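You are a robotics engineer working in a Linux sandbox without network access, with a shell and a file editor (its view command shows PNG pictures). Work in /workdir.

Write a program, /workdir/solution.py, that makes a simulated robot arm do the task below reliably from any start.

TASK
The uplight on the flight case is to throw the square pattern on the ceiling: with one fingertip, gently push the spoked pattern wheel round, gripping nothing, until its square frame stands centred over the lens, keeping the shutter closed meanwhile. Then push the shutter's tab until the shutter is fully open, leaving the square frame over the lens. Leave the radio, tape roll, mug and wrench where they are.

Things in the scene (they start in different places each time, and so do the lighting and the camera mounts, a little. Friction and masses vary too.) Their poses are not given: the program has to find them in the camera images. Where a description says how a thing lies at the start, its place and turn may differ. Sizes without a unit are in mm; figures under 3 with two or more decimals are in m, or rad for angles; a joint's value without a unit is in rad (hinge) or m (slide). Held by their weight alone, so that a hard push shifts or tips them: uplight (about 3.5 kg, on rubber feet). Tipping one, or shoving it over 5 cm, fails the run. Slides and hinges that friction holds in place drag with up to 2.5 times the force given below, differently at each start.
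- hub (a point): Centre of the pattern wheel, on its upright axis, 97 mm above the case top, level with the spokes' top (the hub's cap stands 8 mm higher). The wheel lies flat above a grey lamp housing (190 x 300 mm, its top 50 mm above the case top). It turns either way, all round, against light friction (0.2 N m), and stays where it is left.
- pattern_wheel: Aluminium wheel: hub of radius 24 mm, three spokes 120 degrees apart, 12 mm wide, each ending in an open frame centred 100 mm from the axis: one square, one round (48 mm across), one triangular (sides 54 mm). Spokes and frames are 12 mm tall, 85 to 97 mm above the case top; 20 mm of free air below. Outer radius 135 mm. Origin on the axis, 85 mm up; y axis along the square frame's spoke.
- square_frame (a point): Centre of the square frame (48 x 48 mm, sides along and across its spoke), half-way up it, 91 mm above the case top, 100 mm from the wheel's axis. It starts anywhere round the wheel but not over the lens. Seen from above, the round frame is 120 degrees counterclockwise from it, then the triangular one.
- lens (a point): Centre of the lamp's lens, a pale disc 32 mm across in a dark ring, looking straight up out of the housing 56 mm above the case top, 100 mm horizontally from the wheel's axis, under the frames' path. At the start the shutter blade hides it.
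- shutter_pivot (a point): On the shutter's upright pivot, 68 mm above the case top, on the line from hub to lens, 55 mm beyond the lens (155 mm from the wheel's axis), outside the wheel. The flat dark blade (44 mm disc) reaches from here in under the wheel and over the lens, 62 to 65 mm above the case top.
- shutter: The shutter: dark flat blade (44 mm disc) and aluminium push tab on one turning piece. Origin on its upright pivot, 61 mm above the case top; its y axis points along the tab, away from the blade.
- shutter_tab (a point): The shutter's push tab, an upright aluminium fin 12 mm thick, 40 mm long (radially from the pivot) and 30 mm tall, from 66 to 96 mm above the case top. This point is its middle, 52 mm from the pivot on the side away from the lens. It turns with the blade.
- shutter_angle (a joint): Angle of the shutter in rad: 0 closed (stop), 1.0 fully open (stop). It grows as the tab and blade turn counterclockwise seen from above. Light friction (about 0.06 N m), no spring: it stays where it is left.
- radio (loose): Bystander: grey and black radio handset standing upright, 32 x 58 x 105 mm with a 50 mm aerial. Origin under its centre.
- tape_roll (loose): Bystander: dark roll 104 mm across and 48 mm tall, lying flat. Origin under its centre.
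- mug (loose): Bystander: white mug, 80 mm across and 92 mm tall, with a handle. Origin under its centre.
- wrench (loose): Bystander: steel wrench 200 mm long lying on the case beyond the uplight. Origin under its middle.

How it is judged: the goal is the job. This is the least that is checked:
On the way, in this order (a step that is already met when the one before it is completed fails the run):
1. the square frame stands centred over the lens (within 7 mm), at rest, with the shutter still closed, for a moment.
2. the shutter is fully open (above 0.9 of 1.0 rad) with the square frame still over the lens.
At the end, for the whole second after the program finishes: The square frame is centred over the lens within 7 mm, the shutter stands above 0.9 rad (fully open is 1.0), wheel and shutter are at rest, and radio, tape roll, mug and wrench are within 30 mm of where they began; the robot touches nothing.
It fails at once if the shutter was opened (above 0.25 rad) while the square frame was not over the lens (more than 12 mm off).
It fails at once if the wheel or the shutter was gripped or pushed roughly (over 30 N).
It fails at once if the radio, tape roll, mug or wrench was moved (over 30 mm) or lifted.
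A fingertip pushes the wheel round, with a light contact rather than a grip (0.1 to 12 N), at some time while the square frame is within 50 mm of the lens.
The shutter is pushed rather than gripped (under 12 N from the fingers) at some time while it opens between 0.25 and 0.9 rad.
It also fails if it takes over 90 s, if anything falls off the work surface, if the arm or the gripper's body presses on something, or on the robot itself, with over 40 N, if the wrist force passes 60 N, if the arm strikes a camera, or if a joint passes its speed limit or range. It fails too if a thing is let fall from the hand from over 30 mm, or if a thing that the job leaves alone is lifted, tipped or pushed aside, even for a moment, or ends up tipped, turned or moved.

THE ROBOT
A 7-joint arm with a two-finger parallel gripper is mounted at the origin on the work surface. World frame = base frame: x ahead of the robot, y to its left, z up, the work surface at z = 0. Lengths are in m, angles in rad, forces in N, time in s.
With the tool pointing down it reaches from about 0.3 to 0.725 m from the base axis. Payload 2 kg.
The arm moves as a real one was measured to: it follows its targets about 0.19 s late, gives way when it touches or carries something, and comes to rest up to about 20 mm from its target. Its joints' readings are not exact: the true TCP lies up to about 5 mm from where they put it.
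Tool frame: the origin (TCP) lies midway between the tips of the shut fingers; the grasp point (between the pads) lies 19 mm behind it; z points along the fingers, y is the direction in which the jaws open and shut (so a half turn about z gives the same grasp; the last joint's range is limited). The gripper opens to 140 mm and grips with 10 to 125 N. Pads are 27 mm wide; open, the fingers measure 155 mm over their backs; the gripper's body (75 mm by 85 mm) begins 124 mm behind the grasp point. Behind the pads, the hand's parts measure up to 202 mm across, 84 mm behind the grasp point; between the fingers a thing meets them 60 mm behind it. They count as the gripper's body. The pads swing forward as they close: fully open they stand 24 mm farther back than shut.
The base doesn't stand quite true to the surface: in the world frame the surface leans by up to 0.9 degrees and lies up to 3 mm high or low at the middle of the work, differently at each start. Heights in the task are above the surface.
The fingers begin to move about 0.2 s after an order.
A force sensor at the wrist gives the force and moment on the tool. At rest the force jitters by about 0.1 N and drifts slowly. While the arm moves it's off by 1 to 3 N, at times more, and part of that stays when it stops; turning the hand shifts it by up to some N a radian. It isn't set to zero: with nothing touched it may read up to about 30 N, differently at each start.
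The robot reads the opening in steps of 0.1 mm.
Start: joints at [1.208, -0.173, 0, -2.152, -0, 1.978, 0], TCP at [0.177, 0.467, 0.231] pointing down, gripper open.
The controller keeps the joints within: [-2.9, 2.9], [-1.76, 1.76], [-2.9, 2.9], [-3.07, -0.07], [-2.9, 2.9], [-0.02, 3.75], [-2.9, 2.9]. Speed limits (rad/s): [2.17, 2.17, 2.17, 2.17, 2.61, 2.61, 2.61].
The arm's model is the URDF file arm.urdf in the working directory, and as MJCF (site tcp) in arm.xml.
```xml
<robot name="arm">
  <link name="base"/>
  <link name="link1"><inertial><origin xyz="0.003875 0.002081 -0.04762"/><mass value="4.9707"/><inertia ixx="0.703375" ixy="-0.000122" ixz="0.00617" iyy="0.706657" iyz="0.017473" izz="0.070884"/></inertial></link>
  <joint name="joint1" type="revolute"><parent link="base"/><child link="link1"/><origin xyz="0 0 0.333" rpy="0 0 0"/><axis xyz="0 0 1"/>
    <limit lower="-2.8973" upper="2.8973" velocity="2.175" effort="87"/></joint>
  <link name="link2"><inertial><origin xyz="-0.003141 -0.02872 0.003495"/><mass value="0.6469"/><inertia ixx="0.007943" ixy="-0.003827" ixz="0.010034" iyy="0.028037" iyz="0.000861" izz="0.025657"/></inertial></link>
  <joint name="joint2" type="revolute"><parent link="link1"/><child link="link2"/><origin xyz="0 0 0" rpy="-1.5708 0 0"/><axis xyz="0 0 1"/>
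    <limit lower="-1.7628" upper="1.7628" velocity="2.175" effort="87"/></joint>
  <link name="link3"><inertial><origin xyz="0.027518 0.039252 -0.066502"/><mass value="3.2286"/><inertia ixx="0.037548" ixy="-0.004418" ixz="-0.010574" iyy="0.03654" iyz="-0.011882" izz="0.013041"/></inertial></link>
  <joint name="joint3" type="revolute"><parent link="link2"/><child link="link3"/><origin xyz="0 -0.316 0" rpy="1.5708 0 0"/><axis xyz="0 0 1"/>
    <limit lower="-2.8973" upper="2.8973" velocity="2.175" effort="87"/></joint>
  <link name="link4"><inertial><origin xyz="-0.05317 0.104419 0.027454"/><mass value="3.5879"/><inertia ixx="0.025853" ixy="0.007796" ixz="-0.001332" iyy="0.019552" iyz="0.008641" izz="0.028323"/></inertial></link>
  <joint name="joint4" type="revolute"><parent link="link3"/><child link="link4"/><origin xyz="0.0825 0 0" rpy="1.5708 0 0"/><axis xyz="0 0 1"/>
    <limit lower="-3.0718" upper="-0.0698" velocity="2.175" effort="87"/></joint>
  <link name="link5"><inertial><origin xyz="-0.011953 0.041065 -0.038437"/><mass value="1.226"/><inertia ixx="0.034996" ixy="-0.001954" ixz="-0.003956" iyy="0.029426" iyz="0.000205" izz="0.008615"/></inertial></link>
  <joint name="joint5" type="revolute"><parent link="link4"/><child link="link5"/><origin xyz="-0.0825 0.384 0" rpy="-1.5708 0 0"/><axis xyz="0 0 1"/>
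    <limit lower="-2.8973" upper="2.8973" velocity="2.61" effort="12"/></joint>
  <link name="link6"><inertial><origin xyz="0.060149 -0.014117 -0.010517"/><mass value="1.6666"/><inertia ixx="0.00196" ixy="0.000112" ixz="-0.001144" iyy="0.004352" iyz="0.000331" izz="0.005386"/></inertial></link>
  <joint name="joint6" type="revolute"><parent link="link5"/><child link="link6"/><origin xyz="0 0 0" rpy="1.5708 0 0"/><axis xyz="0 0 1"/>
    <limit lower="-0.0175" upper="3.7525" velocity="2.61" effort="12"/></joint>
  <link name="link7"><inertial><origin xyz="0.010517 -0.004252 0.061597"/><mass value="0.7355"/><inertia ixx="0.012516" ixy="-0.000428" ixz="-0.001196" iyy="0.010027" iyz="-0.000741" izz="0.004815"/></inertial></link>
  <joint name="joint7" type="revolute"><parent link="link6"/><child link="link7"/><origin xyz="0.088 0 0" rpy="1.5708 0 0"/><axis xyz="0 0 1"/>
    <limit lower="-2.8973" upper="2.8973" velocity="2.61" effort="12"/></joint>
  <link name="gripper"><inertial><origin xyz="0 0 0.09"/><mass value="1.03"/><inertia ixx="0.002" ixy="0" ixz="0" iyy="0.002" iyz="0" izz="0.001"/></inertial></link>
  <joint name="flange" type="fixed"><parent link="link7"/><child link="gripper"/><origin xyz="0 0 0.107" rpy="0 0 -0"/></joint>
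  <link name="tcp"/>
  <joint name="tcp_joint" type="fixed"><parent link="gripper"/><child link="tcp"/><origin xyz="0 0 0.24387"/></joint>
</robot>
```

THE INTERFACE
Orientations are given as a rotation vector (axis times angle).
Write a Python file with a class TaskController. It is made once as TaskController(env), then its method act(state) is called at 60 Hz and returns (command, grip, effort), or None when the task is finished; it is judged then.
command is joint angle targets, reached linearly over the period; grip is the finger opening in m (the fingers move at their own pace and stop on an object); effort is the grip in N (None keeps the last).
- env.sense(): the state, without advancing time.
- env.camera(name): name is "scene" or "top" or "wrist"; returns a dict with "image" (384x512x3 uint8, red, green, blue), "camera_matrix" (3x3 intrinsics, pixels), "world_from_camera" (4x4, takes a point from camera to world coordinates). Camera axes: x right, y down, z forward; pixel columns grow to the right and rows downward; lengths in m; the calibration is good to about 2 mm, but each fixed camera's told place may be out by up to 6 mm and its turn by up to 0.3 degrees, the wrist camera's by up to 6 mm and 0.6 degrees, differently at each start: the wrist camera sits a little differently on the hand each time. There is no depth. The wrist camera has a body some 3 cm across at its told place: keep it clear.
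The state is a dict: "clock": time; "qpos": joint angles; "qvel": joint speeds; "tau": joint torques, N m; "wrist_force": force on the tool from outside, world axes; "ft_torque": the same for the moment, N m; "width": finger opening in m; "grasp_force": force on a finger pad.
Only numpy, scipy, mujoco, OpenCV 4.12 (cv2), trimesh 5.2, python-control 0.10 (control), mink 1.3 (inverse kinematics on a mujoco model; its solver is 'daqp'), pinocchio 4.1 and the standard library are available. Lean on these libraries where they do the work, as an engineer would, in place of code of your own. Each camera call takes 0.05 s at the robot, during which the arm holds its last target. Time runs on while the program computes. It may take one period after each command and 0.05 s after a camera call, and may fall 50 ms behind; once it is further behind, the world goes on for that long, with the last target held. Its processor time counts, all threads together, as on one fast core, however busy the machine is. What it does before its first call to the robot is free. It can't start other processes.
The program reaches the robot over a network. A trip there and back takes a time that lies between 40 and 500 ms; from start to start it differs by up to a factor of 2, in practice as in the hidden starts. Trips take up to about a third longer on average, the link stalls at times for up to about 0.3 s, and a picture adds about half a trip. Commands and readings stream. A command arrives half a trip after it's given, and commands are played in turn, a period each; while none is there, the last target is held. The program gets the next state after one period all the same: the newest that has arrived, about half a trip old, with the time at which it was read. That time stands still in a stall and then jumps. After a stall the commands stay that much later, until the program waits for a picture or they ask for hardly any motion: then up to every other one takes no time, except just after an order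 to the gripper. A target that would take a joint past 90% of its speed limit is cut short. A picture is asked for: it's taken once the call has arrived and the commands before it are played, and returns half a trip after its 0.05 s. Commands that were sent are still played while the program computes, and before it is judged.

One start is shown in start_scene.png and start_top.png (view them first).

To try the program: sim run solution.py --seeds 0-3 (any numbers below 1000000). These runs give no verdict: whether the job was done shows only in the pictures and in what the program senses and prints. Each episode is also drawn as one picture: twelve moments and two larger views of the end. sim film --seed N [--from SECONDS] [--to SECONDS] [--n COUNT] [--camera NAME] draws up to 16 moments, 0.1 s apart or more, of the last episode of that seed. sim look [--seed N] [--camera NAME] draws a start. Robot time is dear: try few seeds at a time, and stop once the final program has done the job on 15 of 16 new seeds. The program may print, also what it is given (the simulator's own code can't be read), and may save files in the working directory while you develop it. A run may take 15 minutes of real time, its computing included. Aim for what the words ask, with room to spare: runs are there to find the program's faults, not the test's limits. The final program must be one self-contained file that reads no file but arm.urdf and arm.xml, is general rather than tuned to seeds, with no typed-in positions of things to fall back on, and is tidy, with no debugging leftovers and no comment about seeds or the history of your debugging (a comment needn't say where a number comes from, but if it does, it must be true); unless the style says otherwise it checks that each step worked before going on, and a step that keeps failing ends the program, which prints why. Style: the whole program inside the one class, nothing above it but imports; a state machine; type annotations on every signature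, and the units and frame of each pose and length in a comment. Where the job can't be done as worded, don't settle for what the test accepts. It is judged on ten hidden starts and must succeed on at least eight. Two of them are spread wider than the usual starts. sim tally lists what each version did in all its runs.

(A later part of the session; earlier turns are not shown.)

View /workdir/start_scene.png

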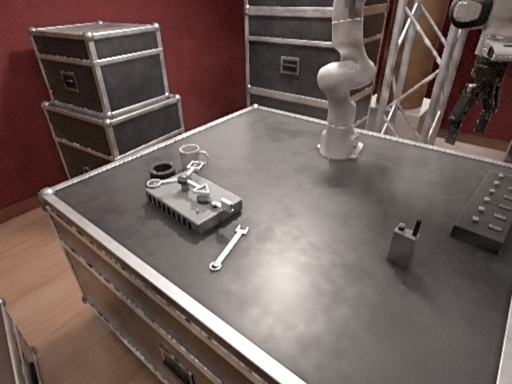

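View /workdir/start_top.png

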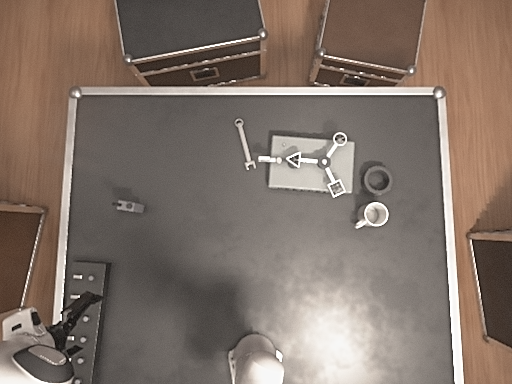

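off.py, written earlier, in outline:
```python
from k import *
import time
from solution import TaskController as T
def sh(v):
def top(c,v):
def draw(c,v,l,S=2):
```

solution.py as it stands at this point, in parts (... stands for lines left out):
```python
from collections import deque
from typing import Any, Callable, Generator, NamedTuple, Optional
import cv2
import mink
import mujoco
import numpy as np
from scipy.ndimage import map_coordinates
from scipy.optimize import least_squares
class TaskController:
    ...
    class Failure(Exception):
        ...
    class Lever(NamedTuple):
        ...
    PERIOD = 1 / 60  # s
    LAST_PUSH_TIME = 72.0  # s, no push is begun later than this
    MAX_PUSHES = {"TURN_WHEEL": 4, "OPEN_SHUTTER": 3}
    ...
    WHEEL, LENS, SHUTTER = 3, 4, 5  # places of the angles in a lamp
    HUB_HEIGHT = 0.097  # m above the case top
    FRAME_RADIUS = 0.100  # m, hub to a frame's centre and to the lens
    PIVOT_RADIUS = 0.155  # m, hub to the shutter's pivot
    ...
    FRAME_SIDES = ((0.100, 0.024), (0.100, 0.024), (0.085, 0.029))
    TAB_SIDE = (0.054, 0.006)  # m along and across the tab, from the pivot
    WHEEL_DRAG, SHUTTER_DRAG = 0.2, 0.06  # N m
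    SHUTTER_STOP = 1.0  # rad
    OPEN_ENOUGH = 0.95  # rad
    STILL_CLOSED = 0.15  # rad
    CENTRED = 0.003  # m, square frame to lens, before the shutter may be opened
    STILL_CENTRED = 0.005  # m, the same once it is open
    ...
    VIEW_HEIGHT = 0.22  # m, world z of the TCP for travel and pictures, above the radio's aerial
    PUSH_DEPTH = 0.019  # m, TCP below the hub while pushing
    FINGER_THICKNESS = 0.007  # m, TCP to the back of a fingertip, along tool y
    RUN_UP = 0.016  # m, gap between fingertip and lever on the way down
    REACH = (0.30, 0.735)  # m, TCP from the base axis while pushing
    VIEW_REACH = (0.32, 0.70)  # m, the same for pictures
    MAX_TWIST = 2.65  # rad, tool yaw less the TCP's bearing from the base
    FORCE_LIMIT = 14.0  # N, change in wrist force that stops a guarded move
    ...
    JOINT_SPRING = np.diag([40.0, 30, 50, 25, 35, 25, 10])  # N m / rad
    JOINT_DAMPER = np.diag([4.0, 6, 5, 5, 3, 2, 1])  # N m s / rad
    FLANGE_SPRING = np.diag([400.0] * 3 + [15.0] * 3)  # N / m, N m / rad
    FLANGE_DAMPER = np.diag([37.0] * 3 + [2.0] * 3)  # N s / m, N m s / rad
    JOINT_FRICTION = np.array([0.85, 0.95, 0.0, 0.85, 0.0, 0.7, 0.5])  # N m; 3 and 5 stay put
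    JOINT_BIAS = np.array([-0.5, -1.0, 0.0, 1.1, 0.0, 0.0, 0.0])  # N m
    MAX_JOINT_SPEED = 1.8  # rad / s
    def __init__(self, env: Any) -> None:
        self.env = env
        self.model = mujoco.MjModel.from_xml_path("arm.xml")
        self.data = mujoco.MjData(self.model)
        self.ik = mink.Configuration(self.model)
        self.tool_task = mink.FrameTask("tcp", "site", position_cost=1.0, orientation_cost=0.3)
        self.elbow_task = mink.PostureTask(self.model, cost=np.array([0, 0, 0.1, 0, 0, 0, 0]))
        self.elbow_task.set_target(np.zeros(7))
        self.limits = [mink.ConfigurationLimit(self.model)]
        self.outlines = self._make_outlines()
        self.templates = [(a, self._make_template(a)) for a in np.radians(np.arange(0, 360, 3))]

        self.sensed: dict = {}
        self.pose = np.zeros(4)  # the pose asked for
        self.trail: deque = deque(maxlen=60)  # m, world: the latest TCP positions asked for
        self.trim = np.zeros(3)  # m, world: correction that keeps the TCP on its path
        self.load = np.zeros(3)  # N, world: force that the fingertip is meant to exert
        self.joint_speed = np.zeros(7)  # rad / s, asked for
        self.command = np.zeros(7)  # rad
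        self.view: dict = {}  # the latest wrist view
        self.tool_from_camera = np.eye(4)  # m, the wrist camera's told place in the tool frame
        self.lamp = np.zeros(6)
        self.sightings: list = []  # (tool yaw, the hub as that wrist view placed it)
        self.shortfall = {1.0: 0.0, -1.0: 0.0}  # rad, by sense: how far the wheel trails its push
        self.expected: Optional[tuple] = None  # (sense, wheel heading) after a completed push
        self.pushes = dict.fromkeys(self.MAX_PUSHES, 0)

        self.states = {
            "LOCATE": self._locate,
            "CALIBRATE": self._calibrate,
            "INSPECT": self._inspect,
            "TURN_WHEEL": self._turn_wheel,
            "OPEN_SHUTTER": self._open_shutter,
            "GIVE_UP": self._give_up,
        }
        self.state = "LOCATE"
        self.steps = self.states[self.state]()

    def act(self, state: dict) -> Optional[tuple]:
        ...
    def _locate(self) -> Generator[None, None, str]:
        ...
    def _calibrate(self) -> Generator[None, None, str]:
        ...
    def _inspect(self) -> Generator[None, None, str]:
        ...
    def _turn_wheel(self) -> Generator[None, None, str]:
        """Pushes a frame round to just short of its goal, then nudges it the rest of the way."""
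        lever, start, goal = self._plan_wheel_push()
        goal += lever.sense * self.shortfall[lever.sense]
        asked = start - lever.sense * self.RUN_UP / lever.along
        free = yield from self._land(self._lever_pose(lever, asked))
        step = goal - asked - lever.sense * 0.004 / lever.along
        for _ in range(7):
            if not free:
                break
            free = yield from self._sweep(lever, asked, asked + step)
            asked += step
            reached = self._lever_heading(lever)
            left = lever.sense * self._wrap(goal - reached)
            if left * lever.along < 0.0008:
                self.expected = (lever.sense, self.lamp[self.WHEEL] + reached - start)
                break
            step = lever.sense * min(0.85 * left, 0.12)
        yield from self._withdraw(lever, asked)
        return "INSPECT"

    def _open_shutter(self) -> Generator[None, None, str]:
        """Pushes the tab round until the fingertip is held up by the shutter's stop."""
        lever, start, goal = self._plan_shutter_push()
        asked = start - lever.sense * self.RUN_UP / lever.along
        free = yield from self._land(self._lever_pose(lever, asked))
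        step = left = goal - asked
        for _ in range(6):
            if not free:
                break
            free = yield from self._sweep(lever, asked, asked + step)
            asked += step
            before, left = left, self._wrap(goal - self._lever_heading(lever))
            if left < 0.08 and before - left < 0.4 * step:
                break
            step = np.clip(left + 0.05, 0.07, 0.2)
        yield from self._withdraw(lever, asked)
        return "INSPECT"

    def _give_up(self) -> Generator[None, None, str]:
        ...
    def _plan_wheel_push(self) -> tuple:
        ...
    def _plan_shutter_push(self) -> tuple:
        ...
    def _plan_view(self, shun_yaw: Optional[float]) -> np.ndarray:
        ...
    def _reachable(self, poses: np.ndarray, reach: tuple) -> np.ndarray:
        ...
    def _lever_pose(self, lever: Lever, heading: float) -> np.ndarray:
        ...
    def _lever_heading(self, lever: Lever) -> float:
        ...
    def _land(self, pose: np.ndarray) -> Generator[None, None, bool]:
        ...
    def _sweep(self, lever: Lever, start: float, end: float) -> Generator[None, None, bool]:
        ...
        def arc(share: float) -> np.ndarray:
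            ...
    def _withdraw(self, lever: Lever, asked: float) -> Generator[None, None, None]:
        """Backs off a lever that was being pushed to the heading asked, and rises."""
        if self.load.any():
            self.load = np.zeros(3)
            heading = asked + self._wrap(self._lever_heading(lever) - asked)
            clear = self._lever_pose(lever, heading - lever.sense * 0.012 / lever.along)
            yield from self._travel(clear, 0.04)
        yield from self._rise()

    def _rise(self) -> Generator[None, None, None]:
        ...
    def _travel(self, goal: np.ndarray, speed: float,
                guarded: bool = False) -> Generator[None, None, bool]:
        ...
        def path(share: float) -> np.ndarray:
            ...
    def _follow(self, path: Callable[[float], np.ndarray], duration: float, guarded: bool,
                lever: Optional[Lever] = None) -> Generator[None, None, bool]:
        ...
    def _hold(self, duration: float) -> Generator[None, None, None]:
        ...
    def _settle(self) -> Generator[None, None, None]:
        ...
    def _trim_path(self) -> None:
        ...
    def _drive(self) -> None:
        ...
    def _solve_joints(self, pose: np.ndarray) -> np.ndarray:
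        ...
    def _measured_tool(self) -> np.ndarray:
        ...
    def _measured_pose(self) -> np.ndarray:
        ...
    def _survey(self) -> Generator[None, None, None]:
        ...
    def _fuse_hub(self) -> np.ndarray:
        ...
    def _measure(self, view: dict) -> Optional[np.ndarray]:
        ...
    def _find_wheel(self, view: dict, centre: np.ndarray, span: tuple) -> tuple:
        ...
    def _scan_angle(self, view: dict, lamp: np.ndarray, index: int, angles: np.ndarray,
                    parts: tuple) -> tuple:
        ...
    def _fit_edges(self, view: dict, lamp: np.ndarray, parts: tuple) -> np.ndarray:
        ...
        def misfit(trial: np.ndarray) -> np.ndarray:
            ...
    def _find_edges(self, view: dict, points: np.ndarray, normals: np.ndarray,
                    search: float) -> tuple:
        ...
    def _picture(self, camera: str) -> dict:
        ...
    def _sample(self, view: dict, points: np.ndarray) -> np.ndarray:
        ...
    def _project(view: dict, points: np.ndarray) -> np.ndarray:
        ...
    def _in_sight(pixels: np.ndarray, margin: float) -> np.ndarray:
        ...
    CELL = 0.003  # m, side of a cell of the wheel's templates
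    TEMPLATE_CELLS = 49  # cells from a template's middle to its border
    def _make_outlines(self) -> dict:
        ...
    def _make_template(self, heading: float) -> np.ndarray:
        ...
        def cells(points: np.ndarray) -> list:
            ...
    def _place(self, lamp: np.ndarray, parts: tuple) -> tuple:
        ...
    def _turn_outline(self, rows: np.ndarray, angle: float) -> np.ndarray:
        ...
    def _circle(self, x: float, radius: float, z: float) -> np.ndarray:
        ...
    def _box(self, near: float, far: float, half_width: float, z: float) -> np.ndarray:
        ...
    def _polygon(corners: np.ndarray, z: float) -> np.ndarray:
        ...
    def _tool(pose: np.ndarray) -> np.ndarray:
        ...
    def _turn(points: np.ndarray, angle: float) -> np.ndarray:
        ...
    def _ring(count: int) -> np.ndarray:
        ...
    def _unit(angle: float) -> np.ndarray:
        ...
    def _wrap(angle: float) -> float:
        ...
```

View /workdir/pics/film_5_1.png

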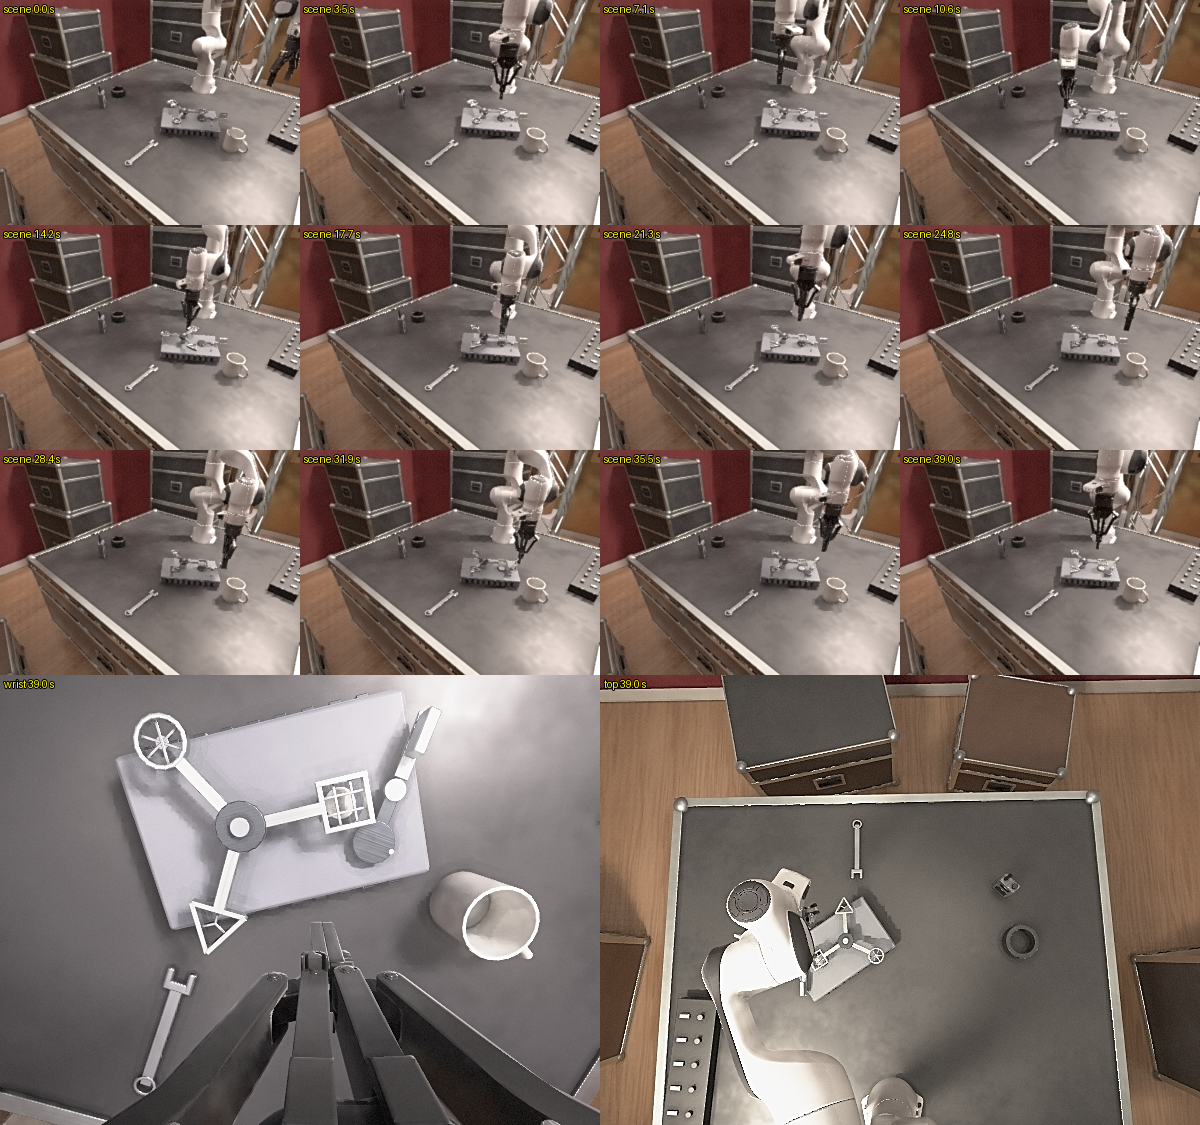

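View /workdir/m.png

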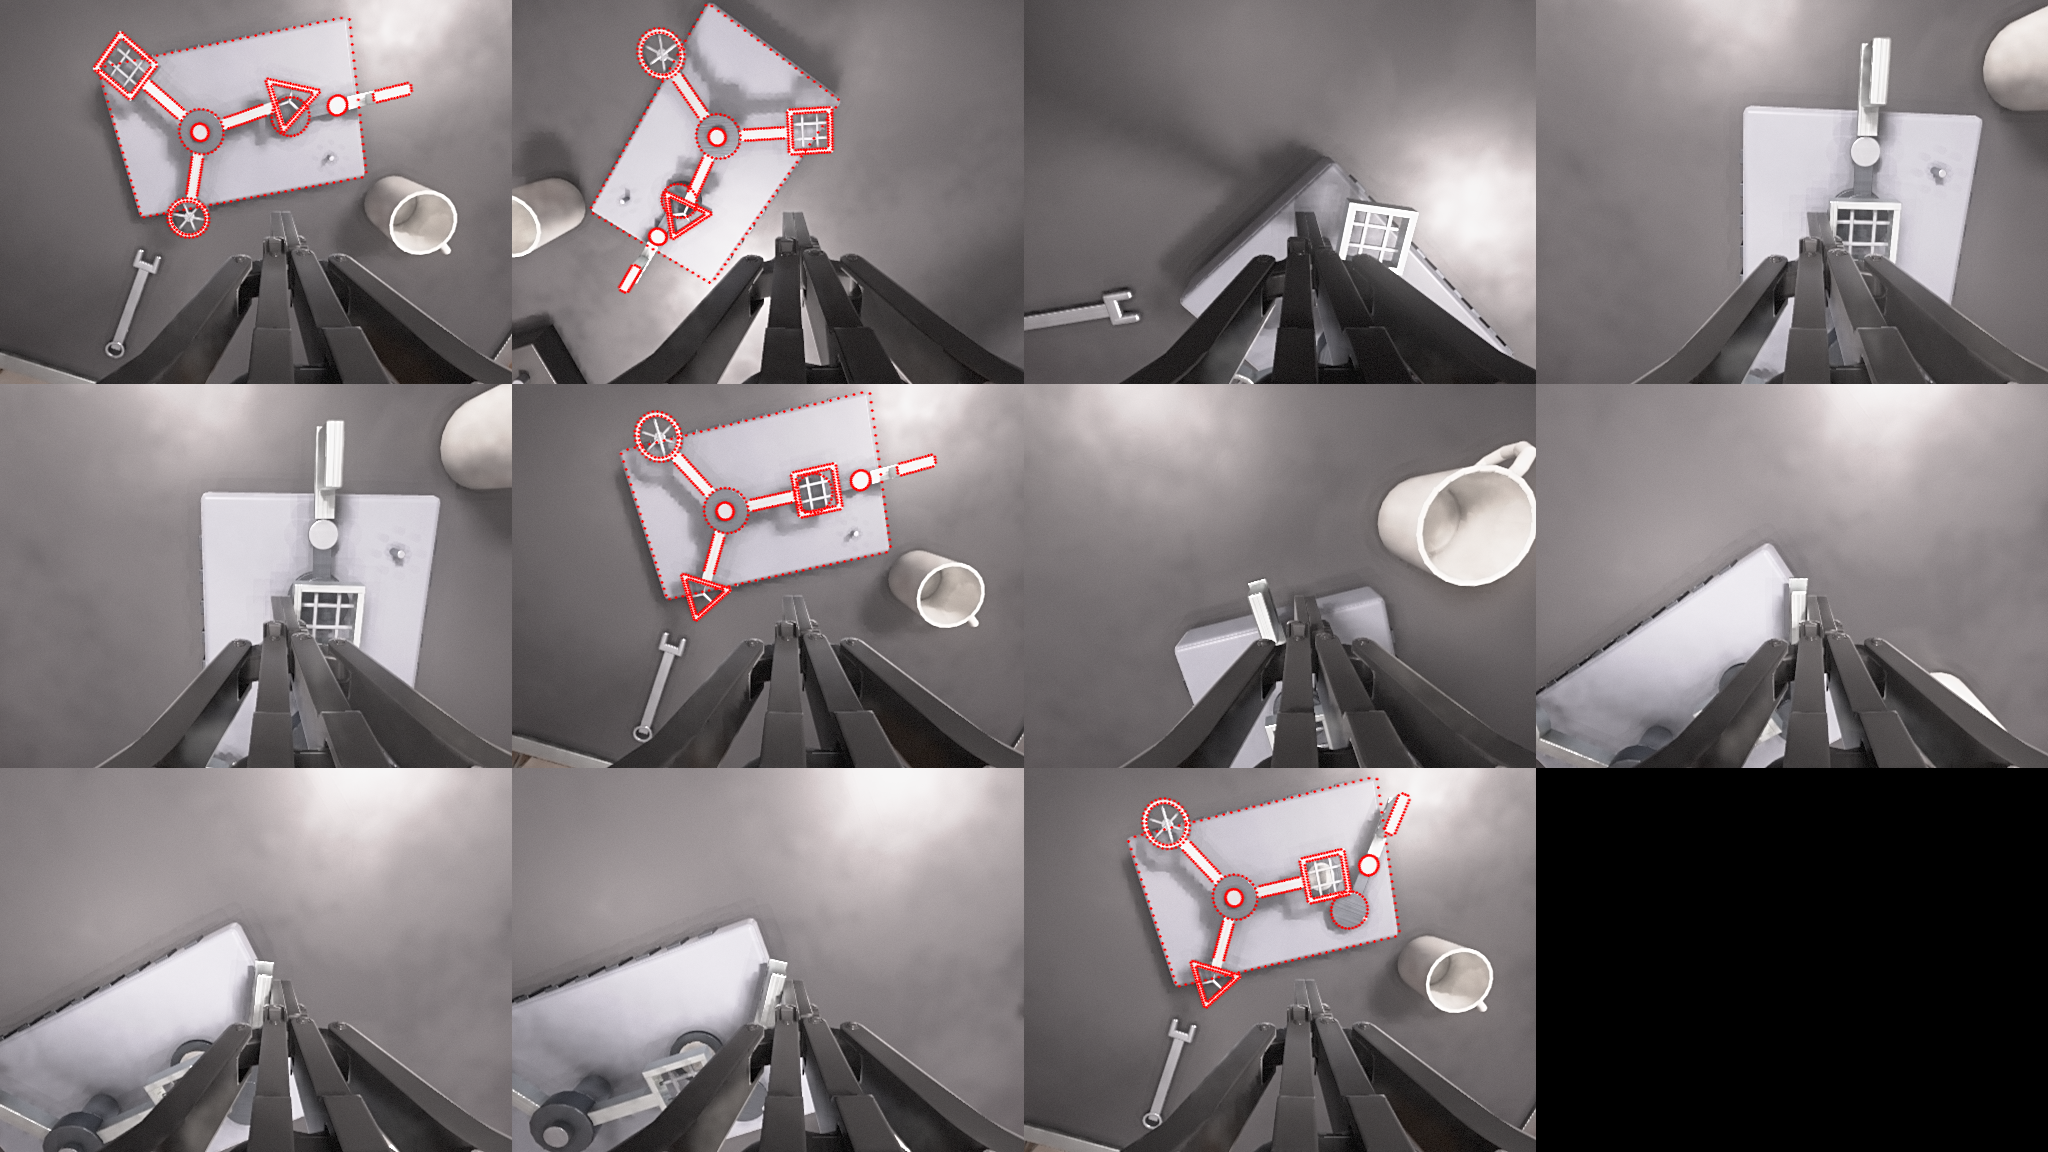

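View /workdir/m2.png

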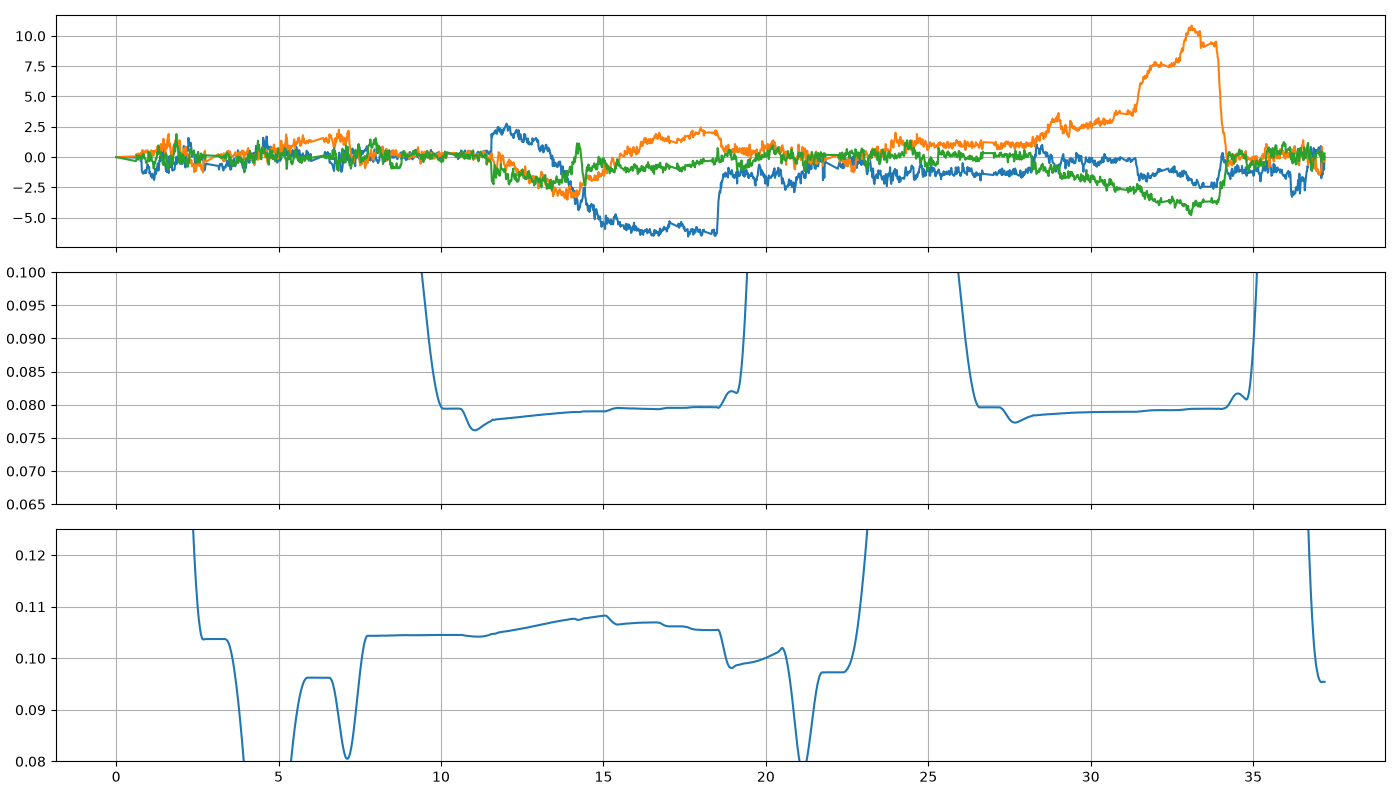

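```bash
cd /workdir; python3 - <<'E'
s=open('solution.py').read()
s=s.replace("lever.sense * 0.004 / lever.along","lever.sense * 0.008 / lever.along")
s=s.replace('''        step = left = goal - asked
        for _ in range(6):''','''        left = goal - asked
        step = left - 0.1
        for _ in range(8):''')
s=s.replace('''            if left < 0.08 and before - left < 0.4 * step:
                break
            step = np.clip(left + 0.05, 0.07, 0.2)''','''            if left < 0.13 and before - left < 0.35 * step:
                break
            step = np.clip(left - 0.05, 0.06, 0.15)''')
s=s.replace('''            self.load = np.zeros(3)
            heading''','''            self.pose = self.pose + np.r_[self.trim, 0.0]
            self.load, self.trim = np.zeros(3), np.zeros(3)
            heading''')
open('solution.py','w').write(s)
E
cat > z.py <<'E'
from off import *
import sys
c=T(None);R=[]
for f in sys.argv[1:]:
    V,L=pickle.load(open(f,'rb'));r=[]
    M=[v for v in V if len(v)>5 and v[5] is not None]
    print(f,top(c,V[1][2])[1:],[qual(c,sh(v[2]),v[5]) for v in M])
    for v in M[:2]+M[-2:]:
        im=np.pad(draw(c,v[2],v[5],3),((300,300),(300,300),(0,0)));u=(c._project(v[2],c._place(v[5],('pivot',))[0]).mean(0)*3).astype(int)+300
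        r.append(im[u[1]-220:u[1]+220,u[0]-240:u[0]+240])
    R.append(np.hstack(r))
cv2.imwrite('m.png',np.vstack(R))
E
cat solution.py tail.py > dbg.py; sim run dbg.py --seeds 0;  sim run dbg.py --seeds 4-5; python3 z.py data/r_*
```

View /workdir/m.png

```text
seed 0: ran (40.14 s, 0.95 s of it while the program computed)
  peaks (forces smoothed over 0.04 s; joint_speed as a share of its limit): {'wrist_N': 4.33, 'joint_speed': 0.62}
  printed:
       4.2 CALIBRATE [ 0.6849  0.0062  0.22   -0.0167] err [-0.  -2.4 -0.1 11.4] trim [-1.4 -0.5  1.2] F [ 3.   2.8 -7. ]
      meas [ 0.6237 -0.0661  0.1019  5.9801  1.4422  0.0796]
       7.2 INSPECT [ 0.5504 -0.0415  0.22    2.1738] err [-2.  -0.1 -0.4  0. ] trim [-2.1  0.9  1.7] F [ 0.9  3.8 -6.8]
      meas [ 0.6169 -0.0653  0.1033  5.9855  1.4419  0.0817]
    7.2 s: square frame 174.0 mm from the lens, shutter at 0.08 rad
       12.7 TURN_WHEEL [ 0.6961 -0.1395  0.0808 -0.4577] err [ 0.3  0.1  0.3 -2.2] trim [-1.6  1.4  1.5] F [ 3.1  2.6 -7. ]
       18.3 TURN_WHEEL [0.6711 0.0239 0.0808 1.3619] err [ 0.6  0.2 -0.9 -2.3] trim [-5.  -1.7  0.3] F [ 4.8  5.4 -5.8]
         sweep -0.458 1.362 reached 1.357
       19.5 TURN_WHEEL [0.6644 0.0274 0.0808 1.4344] err [-0.   0.6 -0.9 -1.6] trim [-5.1 -1.9  0.7] F [ 4.2  5.5 -6.4]
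         sweep 1.362 1.434 reached 1.436
       23.4 INSPECT [ 0.6861 -0.0022  0.22   -0.0285] err [-0.1  0.5  0.1 -4.9] trim [-1.4  1.6  1.3] F [ 3.3  3.2 -7. ]
      meas [ 0.6236 -0.0662  0.1012  1.417   1.4403  0.0773]
    23.4 s: square frame 2.3 mm from the lens, shutter at 0.08 rad
       28.7 OPEN_SHUTTER [ 0.6709  0.1325  0.0806 -1.9203] err [-0.2 -0.1 -0.  -2.9] trim [-1.2  1.6  1.6] F [ 1.7  1.6 -6.9]
       32.6 OPEN_SHUTTER [ 0.612   0.1341  0.0806 -0.8013] err [ 1.1  1.6 -1.1 -1.6] trim [-1.1 -0.1  4.6] F [ 3.5  3.9 -8. ]
         sweep 1.221 2.340 reached 2.306
       33.8 OPEN_SHUTTER [ 0.608   0.1315  0.0806 -0.7166] err [ 1.1  1.5 -0.8 -0.9] trim [-0.9 -0.4  5.1] F [ 3.9  4.1 -8.5]
         sweep 2.340 2.425 reached 2.391
       35.1 OPEN_SHUTTER [ 0.6054  0.1295  0.0806 -0.6566] err [ 2.9  3.2 -0.7  0.9] trim [-0.8 -0.6  5.4] F [ 4.2  5.7 -8.7]
         sweep 2.425 2.485 reached 2.405
       38.6 INSPECT [ 0.6877 -0.0183  0.22   -0.2285] err [-0.7  0.5 -0.4  4.2] trim [-2.4  1.6  0.8] F [ 3.6  2.5 -6.7]
      meas [ 0.6237 -0.067   0.1004  1.4168  1.4404  0.9981]
    38.6 s: square frame 2.4 mm from the lens, shutter at 1.00 rad
    data/r_0.619_-0.060.pkl [ 0.62   -0.0675  0.0994  1.4168  1.4404  0.9981] {1.0: np.float64(0.01851900754259006), -1.0: 0.0}
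seed 0 drawn, picture: /workdir/pics/film_6_0.png
1 run
seed 4: ran (40.63 s, 0.96 s of it while the program computed)
  peaks (forces smoothed over 0.04 s; joint_speed as a share of its limit): {'wrist_N': 5.37, 'joint_speed': 0.61}
  printed:
       3.8 CALIBRATE [ 0.6265  0.0829  0.22   -0.2811] err [ 0.8 -2.4 -0.  -0.5] trim [-0.8 -1.5  1. ] F [-4.5  0.4 -1.6]
      meas [0.5671 0.014  0.0954 3.2495 1.4194 0.0491]
       7.3 INSPECT [0.5602 0.0957 0.22   2.51  ] err [-0.3 -1.  -0.4 -1.2] trim [-0.9  0.6  1.9] F [-4.  -0.7 -1.5]
      meas [0.5675 0.013  0.0956 3.2515 1.4186 0.045 ]
    7.3 s: square frame 183.3 mm from the lens, shutter at 0.04 rad
       12.3 TURN_WHEEL [ 0.4793 -0.043   0.0773  0.27  ] err [ 0.3 -0.4  1.1 -3.3] trim [-0.7  1.   1.1] F [-4.8  0.3 -1.5]
       18.1 TURN_WHEEL [ 0.5437  0.1155  0.0773 -1.643 ] err [-0.1  1.9 -0.7  2.7] trim [ 1.6 -1.5  2.1] F [-6.4  3.4 -2.4]
         sweep -2.872 -4.785 reached -4.782
       19.3 TURN_WHEEL [ 0.5509  0.1169  0.0773 -1.713 ] err [ 0.1  1.8 -0.8  2.7] trim [ 1.8 -2.4  2.4] F [-6.3  2.8 -2.4]
         sweep -4.785 -4.855 reached -4.853
       20.3 TURN_WHEEL [ 0.5519  0.1171  0.0773 -1.723 ] err [ 0.3  1.7 -0.8  3.8] trim [ 1.9 -3.   2.7] F [-6.4  3.8 -2.8]
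         sweep -4.855 -4.865 reached -4.865
       24.1 INSPECT [ 0.6332  0.0415  0.22   -0.491 ] err [ 0.6 -1.3  0.1  2.5] trim [-0.8 -0.4  1. ] F [-4.6  0.9 -1.3]
      meas [0.5672 0.0138 0.0941 1.3943 1.4205 0.0435]
    24.1 s: square frame 2.6 mm from the lens, shutter at 0.04 rad
       28.9 OPEN_SHUTTER [ 0.6237  0.2113  0.077  -1.9739] err [ 0.4 -0.9 -0.2 -4.7] trim [-1.   1.7  1.3] F [-3.7  0.1 -1.4]
       32.7 OPEN_SHUTTER [ 0.5633  0.2151  0.077  -0.8211] err [ 1.3  2.7 -1.  -1.3] trim [-1.  -1.   4.5] F [-3.7  3.1 -2.7]
         sweep 1.168 2.321 reached 2.270
       34.2 OPEN_SHUTTER [ 0.5586  0.2121  0.077  -0.7208] err [ 1.   2.  -0.6 -0.8] trim [-0.6 -1.7  4.9] F [-3.7  2.9 -2.7]
         sweep 2.321 2.421 reached 2.381
       35.4 OPEN_SHUTTER [ 0.5559  0.2101  0.077  -0.6608] err [ 3.5  4.4 -0.4 -0.9] trim [-0.3 -2.1  5.2] F [-3.3  5.3 -3.8]
         sweep 2.421 2.481 reached 2.378
       39.1 INSPECT [ 0.6531  0.0414  0.22   -0.491 ] err [-0.2 -1.2 -0.5  2.2] trim [-1.9 -0.2  0.8] F [-4.3  0.3 -1.3]
      meas [0.5671 0.0139 0.0936 1.3943 1.4178 1.0092]
    39.1 s: square frame 2.3 mm from the lens, shutter at 1.01 rad
    data/r_0.559_0.018.pkl [0.5673 0.0134 0.0958 1.3943 1.4178 1.0092] {1.0: 0.0, -1.0: np.float64(-0.02371035895337137)}
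seed 5: ran (37.12 s, 0.94 s of it while the program computed)
  peaks (forces smoothed over 0.04 s; joint_speed as a share of its limit): {'wrist_N': 5.45, 'joint_speed': 0.62}
  printed:
       4.3 CALIBRATE [ 0.6873 -0.0236  0.22    1.0777] err [-0.2 -1.9 -0.2 -1.9] trim [-0.7 -1.   1.4] F [ 1.2 -4.9 -0.7]
      meas [ 0.695  -0.1307  0.0941  3.0325  2.1473  0.0621]
       7.8 INSPECT [ 0.6365 -0.1492  0.22   -1.9322] err [-1.2 -1.6 -0.3 -2.3] trim [-3.5  0.2  2.2] F [ 1.5 -5.6 -0.8]
      meas [ 0.7032 -0.1269  0.093   3.0313  2.1472  0.0658]
    7.8 s: square frame 88.4 mm from the lens, shutter at 0.07 rad
       12.9 TURN_WHEEL [ 0.6009 -0.165   0.0763  0.0497] err [-0.4 -1.   1.   0.9] trim [-1.2  2.3  1.9] F [ 1.4 -5.3 -0.8]
       16.3 TURN_WHEEL [ 0.6136 -0.0688  0.0763 -0.9144] err [-0.8  0.4  0.2 -0. ] trim [-1.9  2.1  2.9] F [ 0.2 -6.6 -1.9]
         sweep 3.191 2.227 reached 2.231
       17.4 TURN_WHEEL [ 0.6181 -0.0629  0.0763 -0.9856] err [-0.9  0.5  0.3  0.3] trim [-1.5  1.9  2.7] F [-0.2 -6.1 -1.6]
         sweep 2.227 2.156 reached 2.161
       18.5 TURN_WHEEL [ 0.6189 -0.0619  0.0763 -0.9971] err [-0.9  0.5  0.3  1.3] trim [-1.2  1.6  2.6] F [-0.3 -6.2 -1.4]
         sweep 2.156 2.144 reached 2.149
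       21.9 INSPECT [ 0.6411 -0.1476  0.22   -1.929 ] err [-1.3  0.5 -0.6 -7.5] trim [-1.7  1.6  0.8] F [ 1.4 -5.8 -0.8]
      meas [ 0.7032 -0.1268  0.0935  2.15    2.1467  0.0651]
    21.9 s: square frame 0.3 mm from the lens, shutter at 0.07 rad
       26.0 OPEN_SHUTTER [ 0.6088  0.0562  0.0763 -1.2261] err [-0.   0.1  0.6  3.6] trim [-1.6  1.1  1.5] F [ 1.7 -5.7 -1. ]
       29.8 OPEN_SHUTTER [ 0.5623  0.019   0.0763 -0.0949] err [ 1.3  2.2 -1.3  0.8] trim [-1.5  0.7  4.1] F [ 2.1 -2.7 -2.9]
         sweep 1.916 3.047 reached 3.004
       31.0 OPEN_SHUTTER [ 0.5608  0.0141  0.0763 -0.0023] err [ 1.2  2.3 -0.9  1.3] trim [-1.7  0.7  4.7] F [ 2.3 -2.9 -2.8]
         sweep 3.047 3.139 reached 3.096
       32.2 OPEN_SHUTTER [0.5601 0.0108 0.0763 0.0577] err [ 1.3  5.3 -0.8  0.2] trim [-1.9  0.8  5.1] F [ 2.4 -0.6 -3.6]
         sweep 3.139 3.199 reached 3.101
       35.6 INSPECT [ 0.6943 -0.0352  0.22    0.4711] err [0.6 0.5 3.  5.5] trim [-2.7  1.4  0.8] F [ 1.2 -5.5 -0.8]
      meas [ 0.6943 -0.1281  0.0937  2.1496  2.1464  0.9961]
    35.6 s: square frame 0.3 mm from the lens, shutter at 1.00 rad
    data/r_0.694_-0.123.pkl [ 0.6991 -0.1291  0.0953  2.1496  2.1464  0.9961] {1.0: 0.0, -1.0: np.float64(0.0009084990576777585)}
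seed 4 drawn, picture: /workdir/pics/film_8_4.png
seed 5 drawn, picture: /workdir/pics/film_8_5.png
2 run
data/r_0.481_0.138.pkl (0.51, np.float32(0.79), np.float32(0.13)) [array([0.95, 1.  , 0.9 ]), array([0.96, 1.  , 1.  ]), array([0.95, 1.  , 0.9 ]), array([0.95, 1.  , 0.93])]
data/r_0.559_0.018.pkl (0.51, np.float32(0.69), np.float32(0.23)) [array([0.95, 1.  , 0.87]), array([0.92, 1.  , 1.  ]), array([0.88, 1.  , 0.8 ]), array([0.85, 1.  , 0.97])]
data/r_0.619_-0.060.pkl (0.42, np.float32(0.7), np.float32(0.12)) [array([0.92, 1.  , 0.73]), array([0.92, 1.  , 0.77]), array([0.86, 1.  , 0.7 ]), array([0.82, 1.  , 0.93])]
data/r_0.694_-0.123.pkl (0.54, np.float32(0.88), np.float32(0.18)) [array([0.96, 1.  , 0.97]), array([0.94, 1.  , 1.  ]), array([0.84, 1.  , 1.  ]), array([0.92, 1.  , 1.  ])]
```

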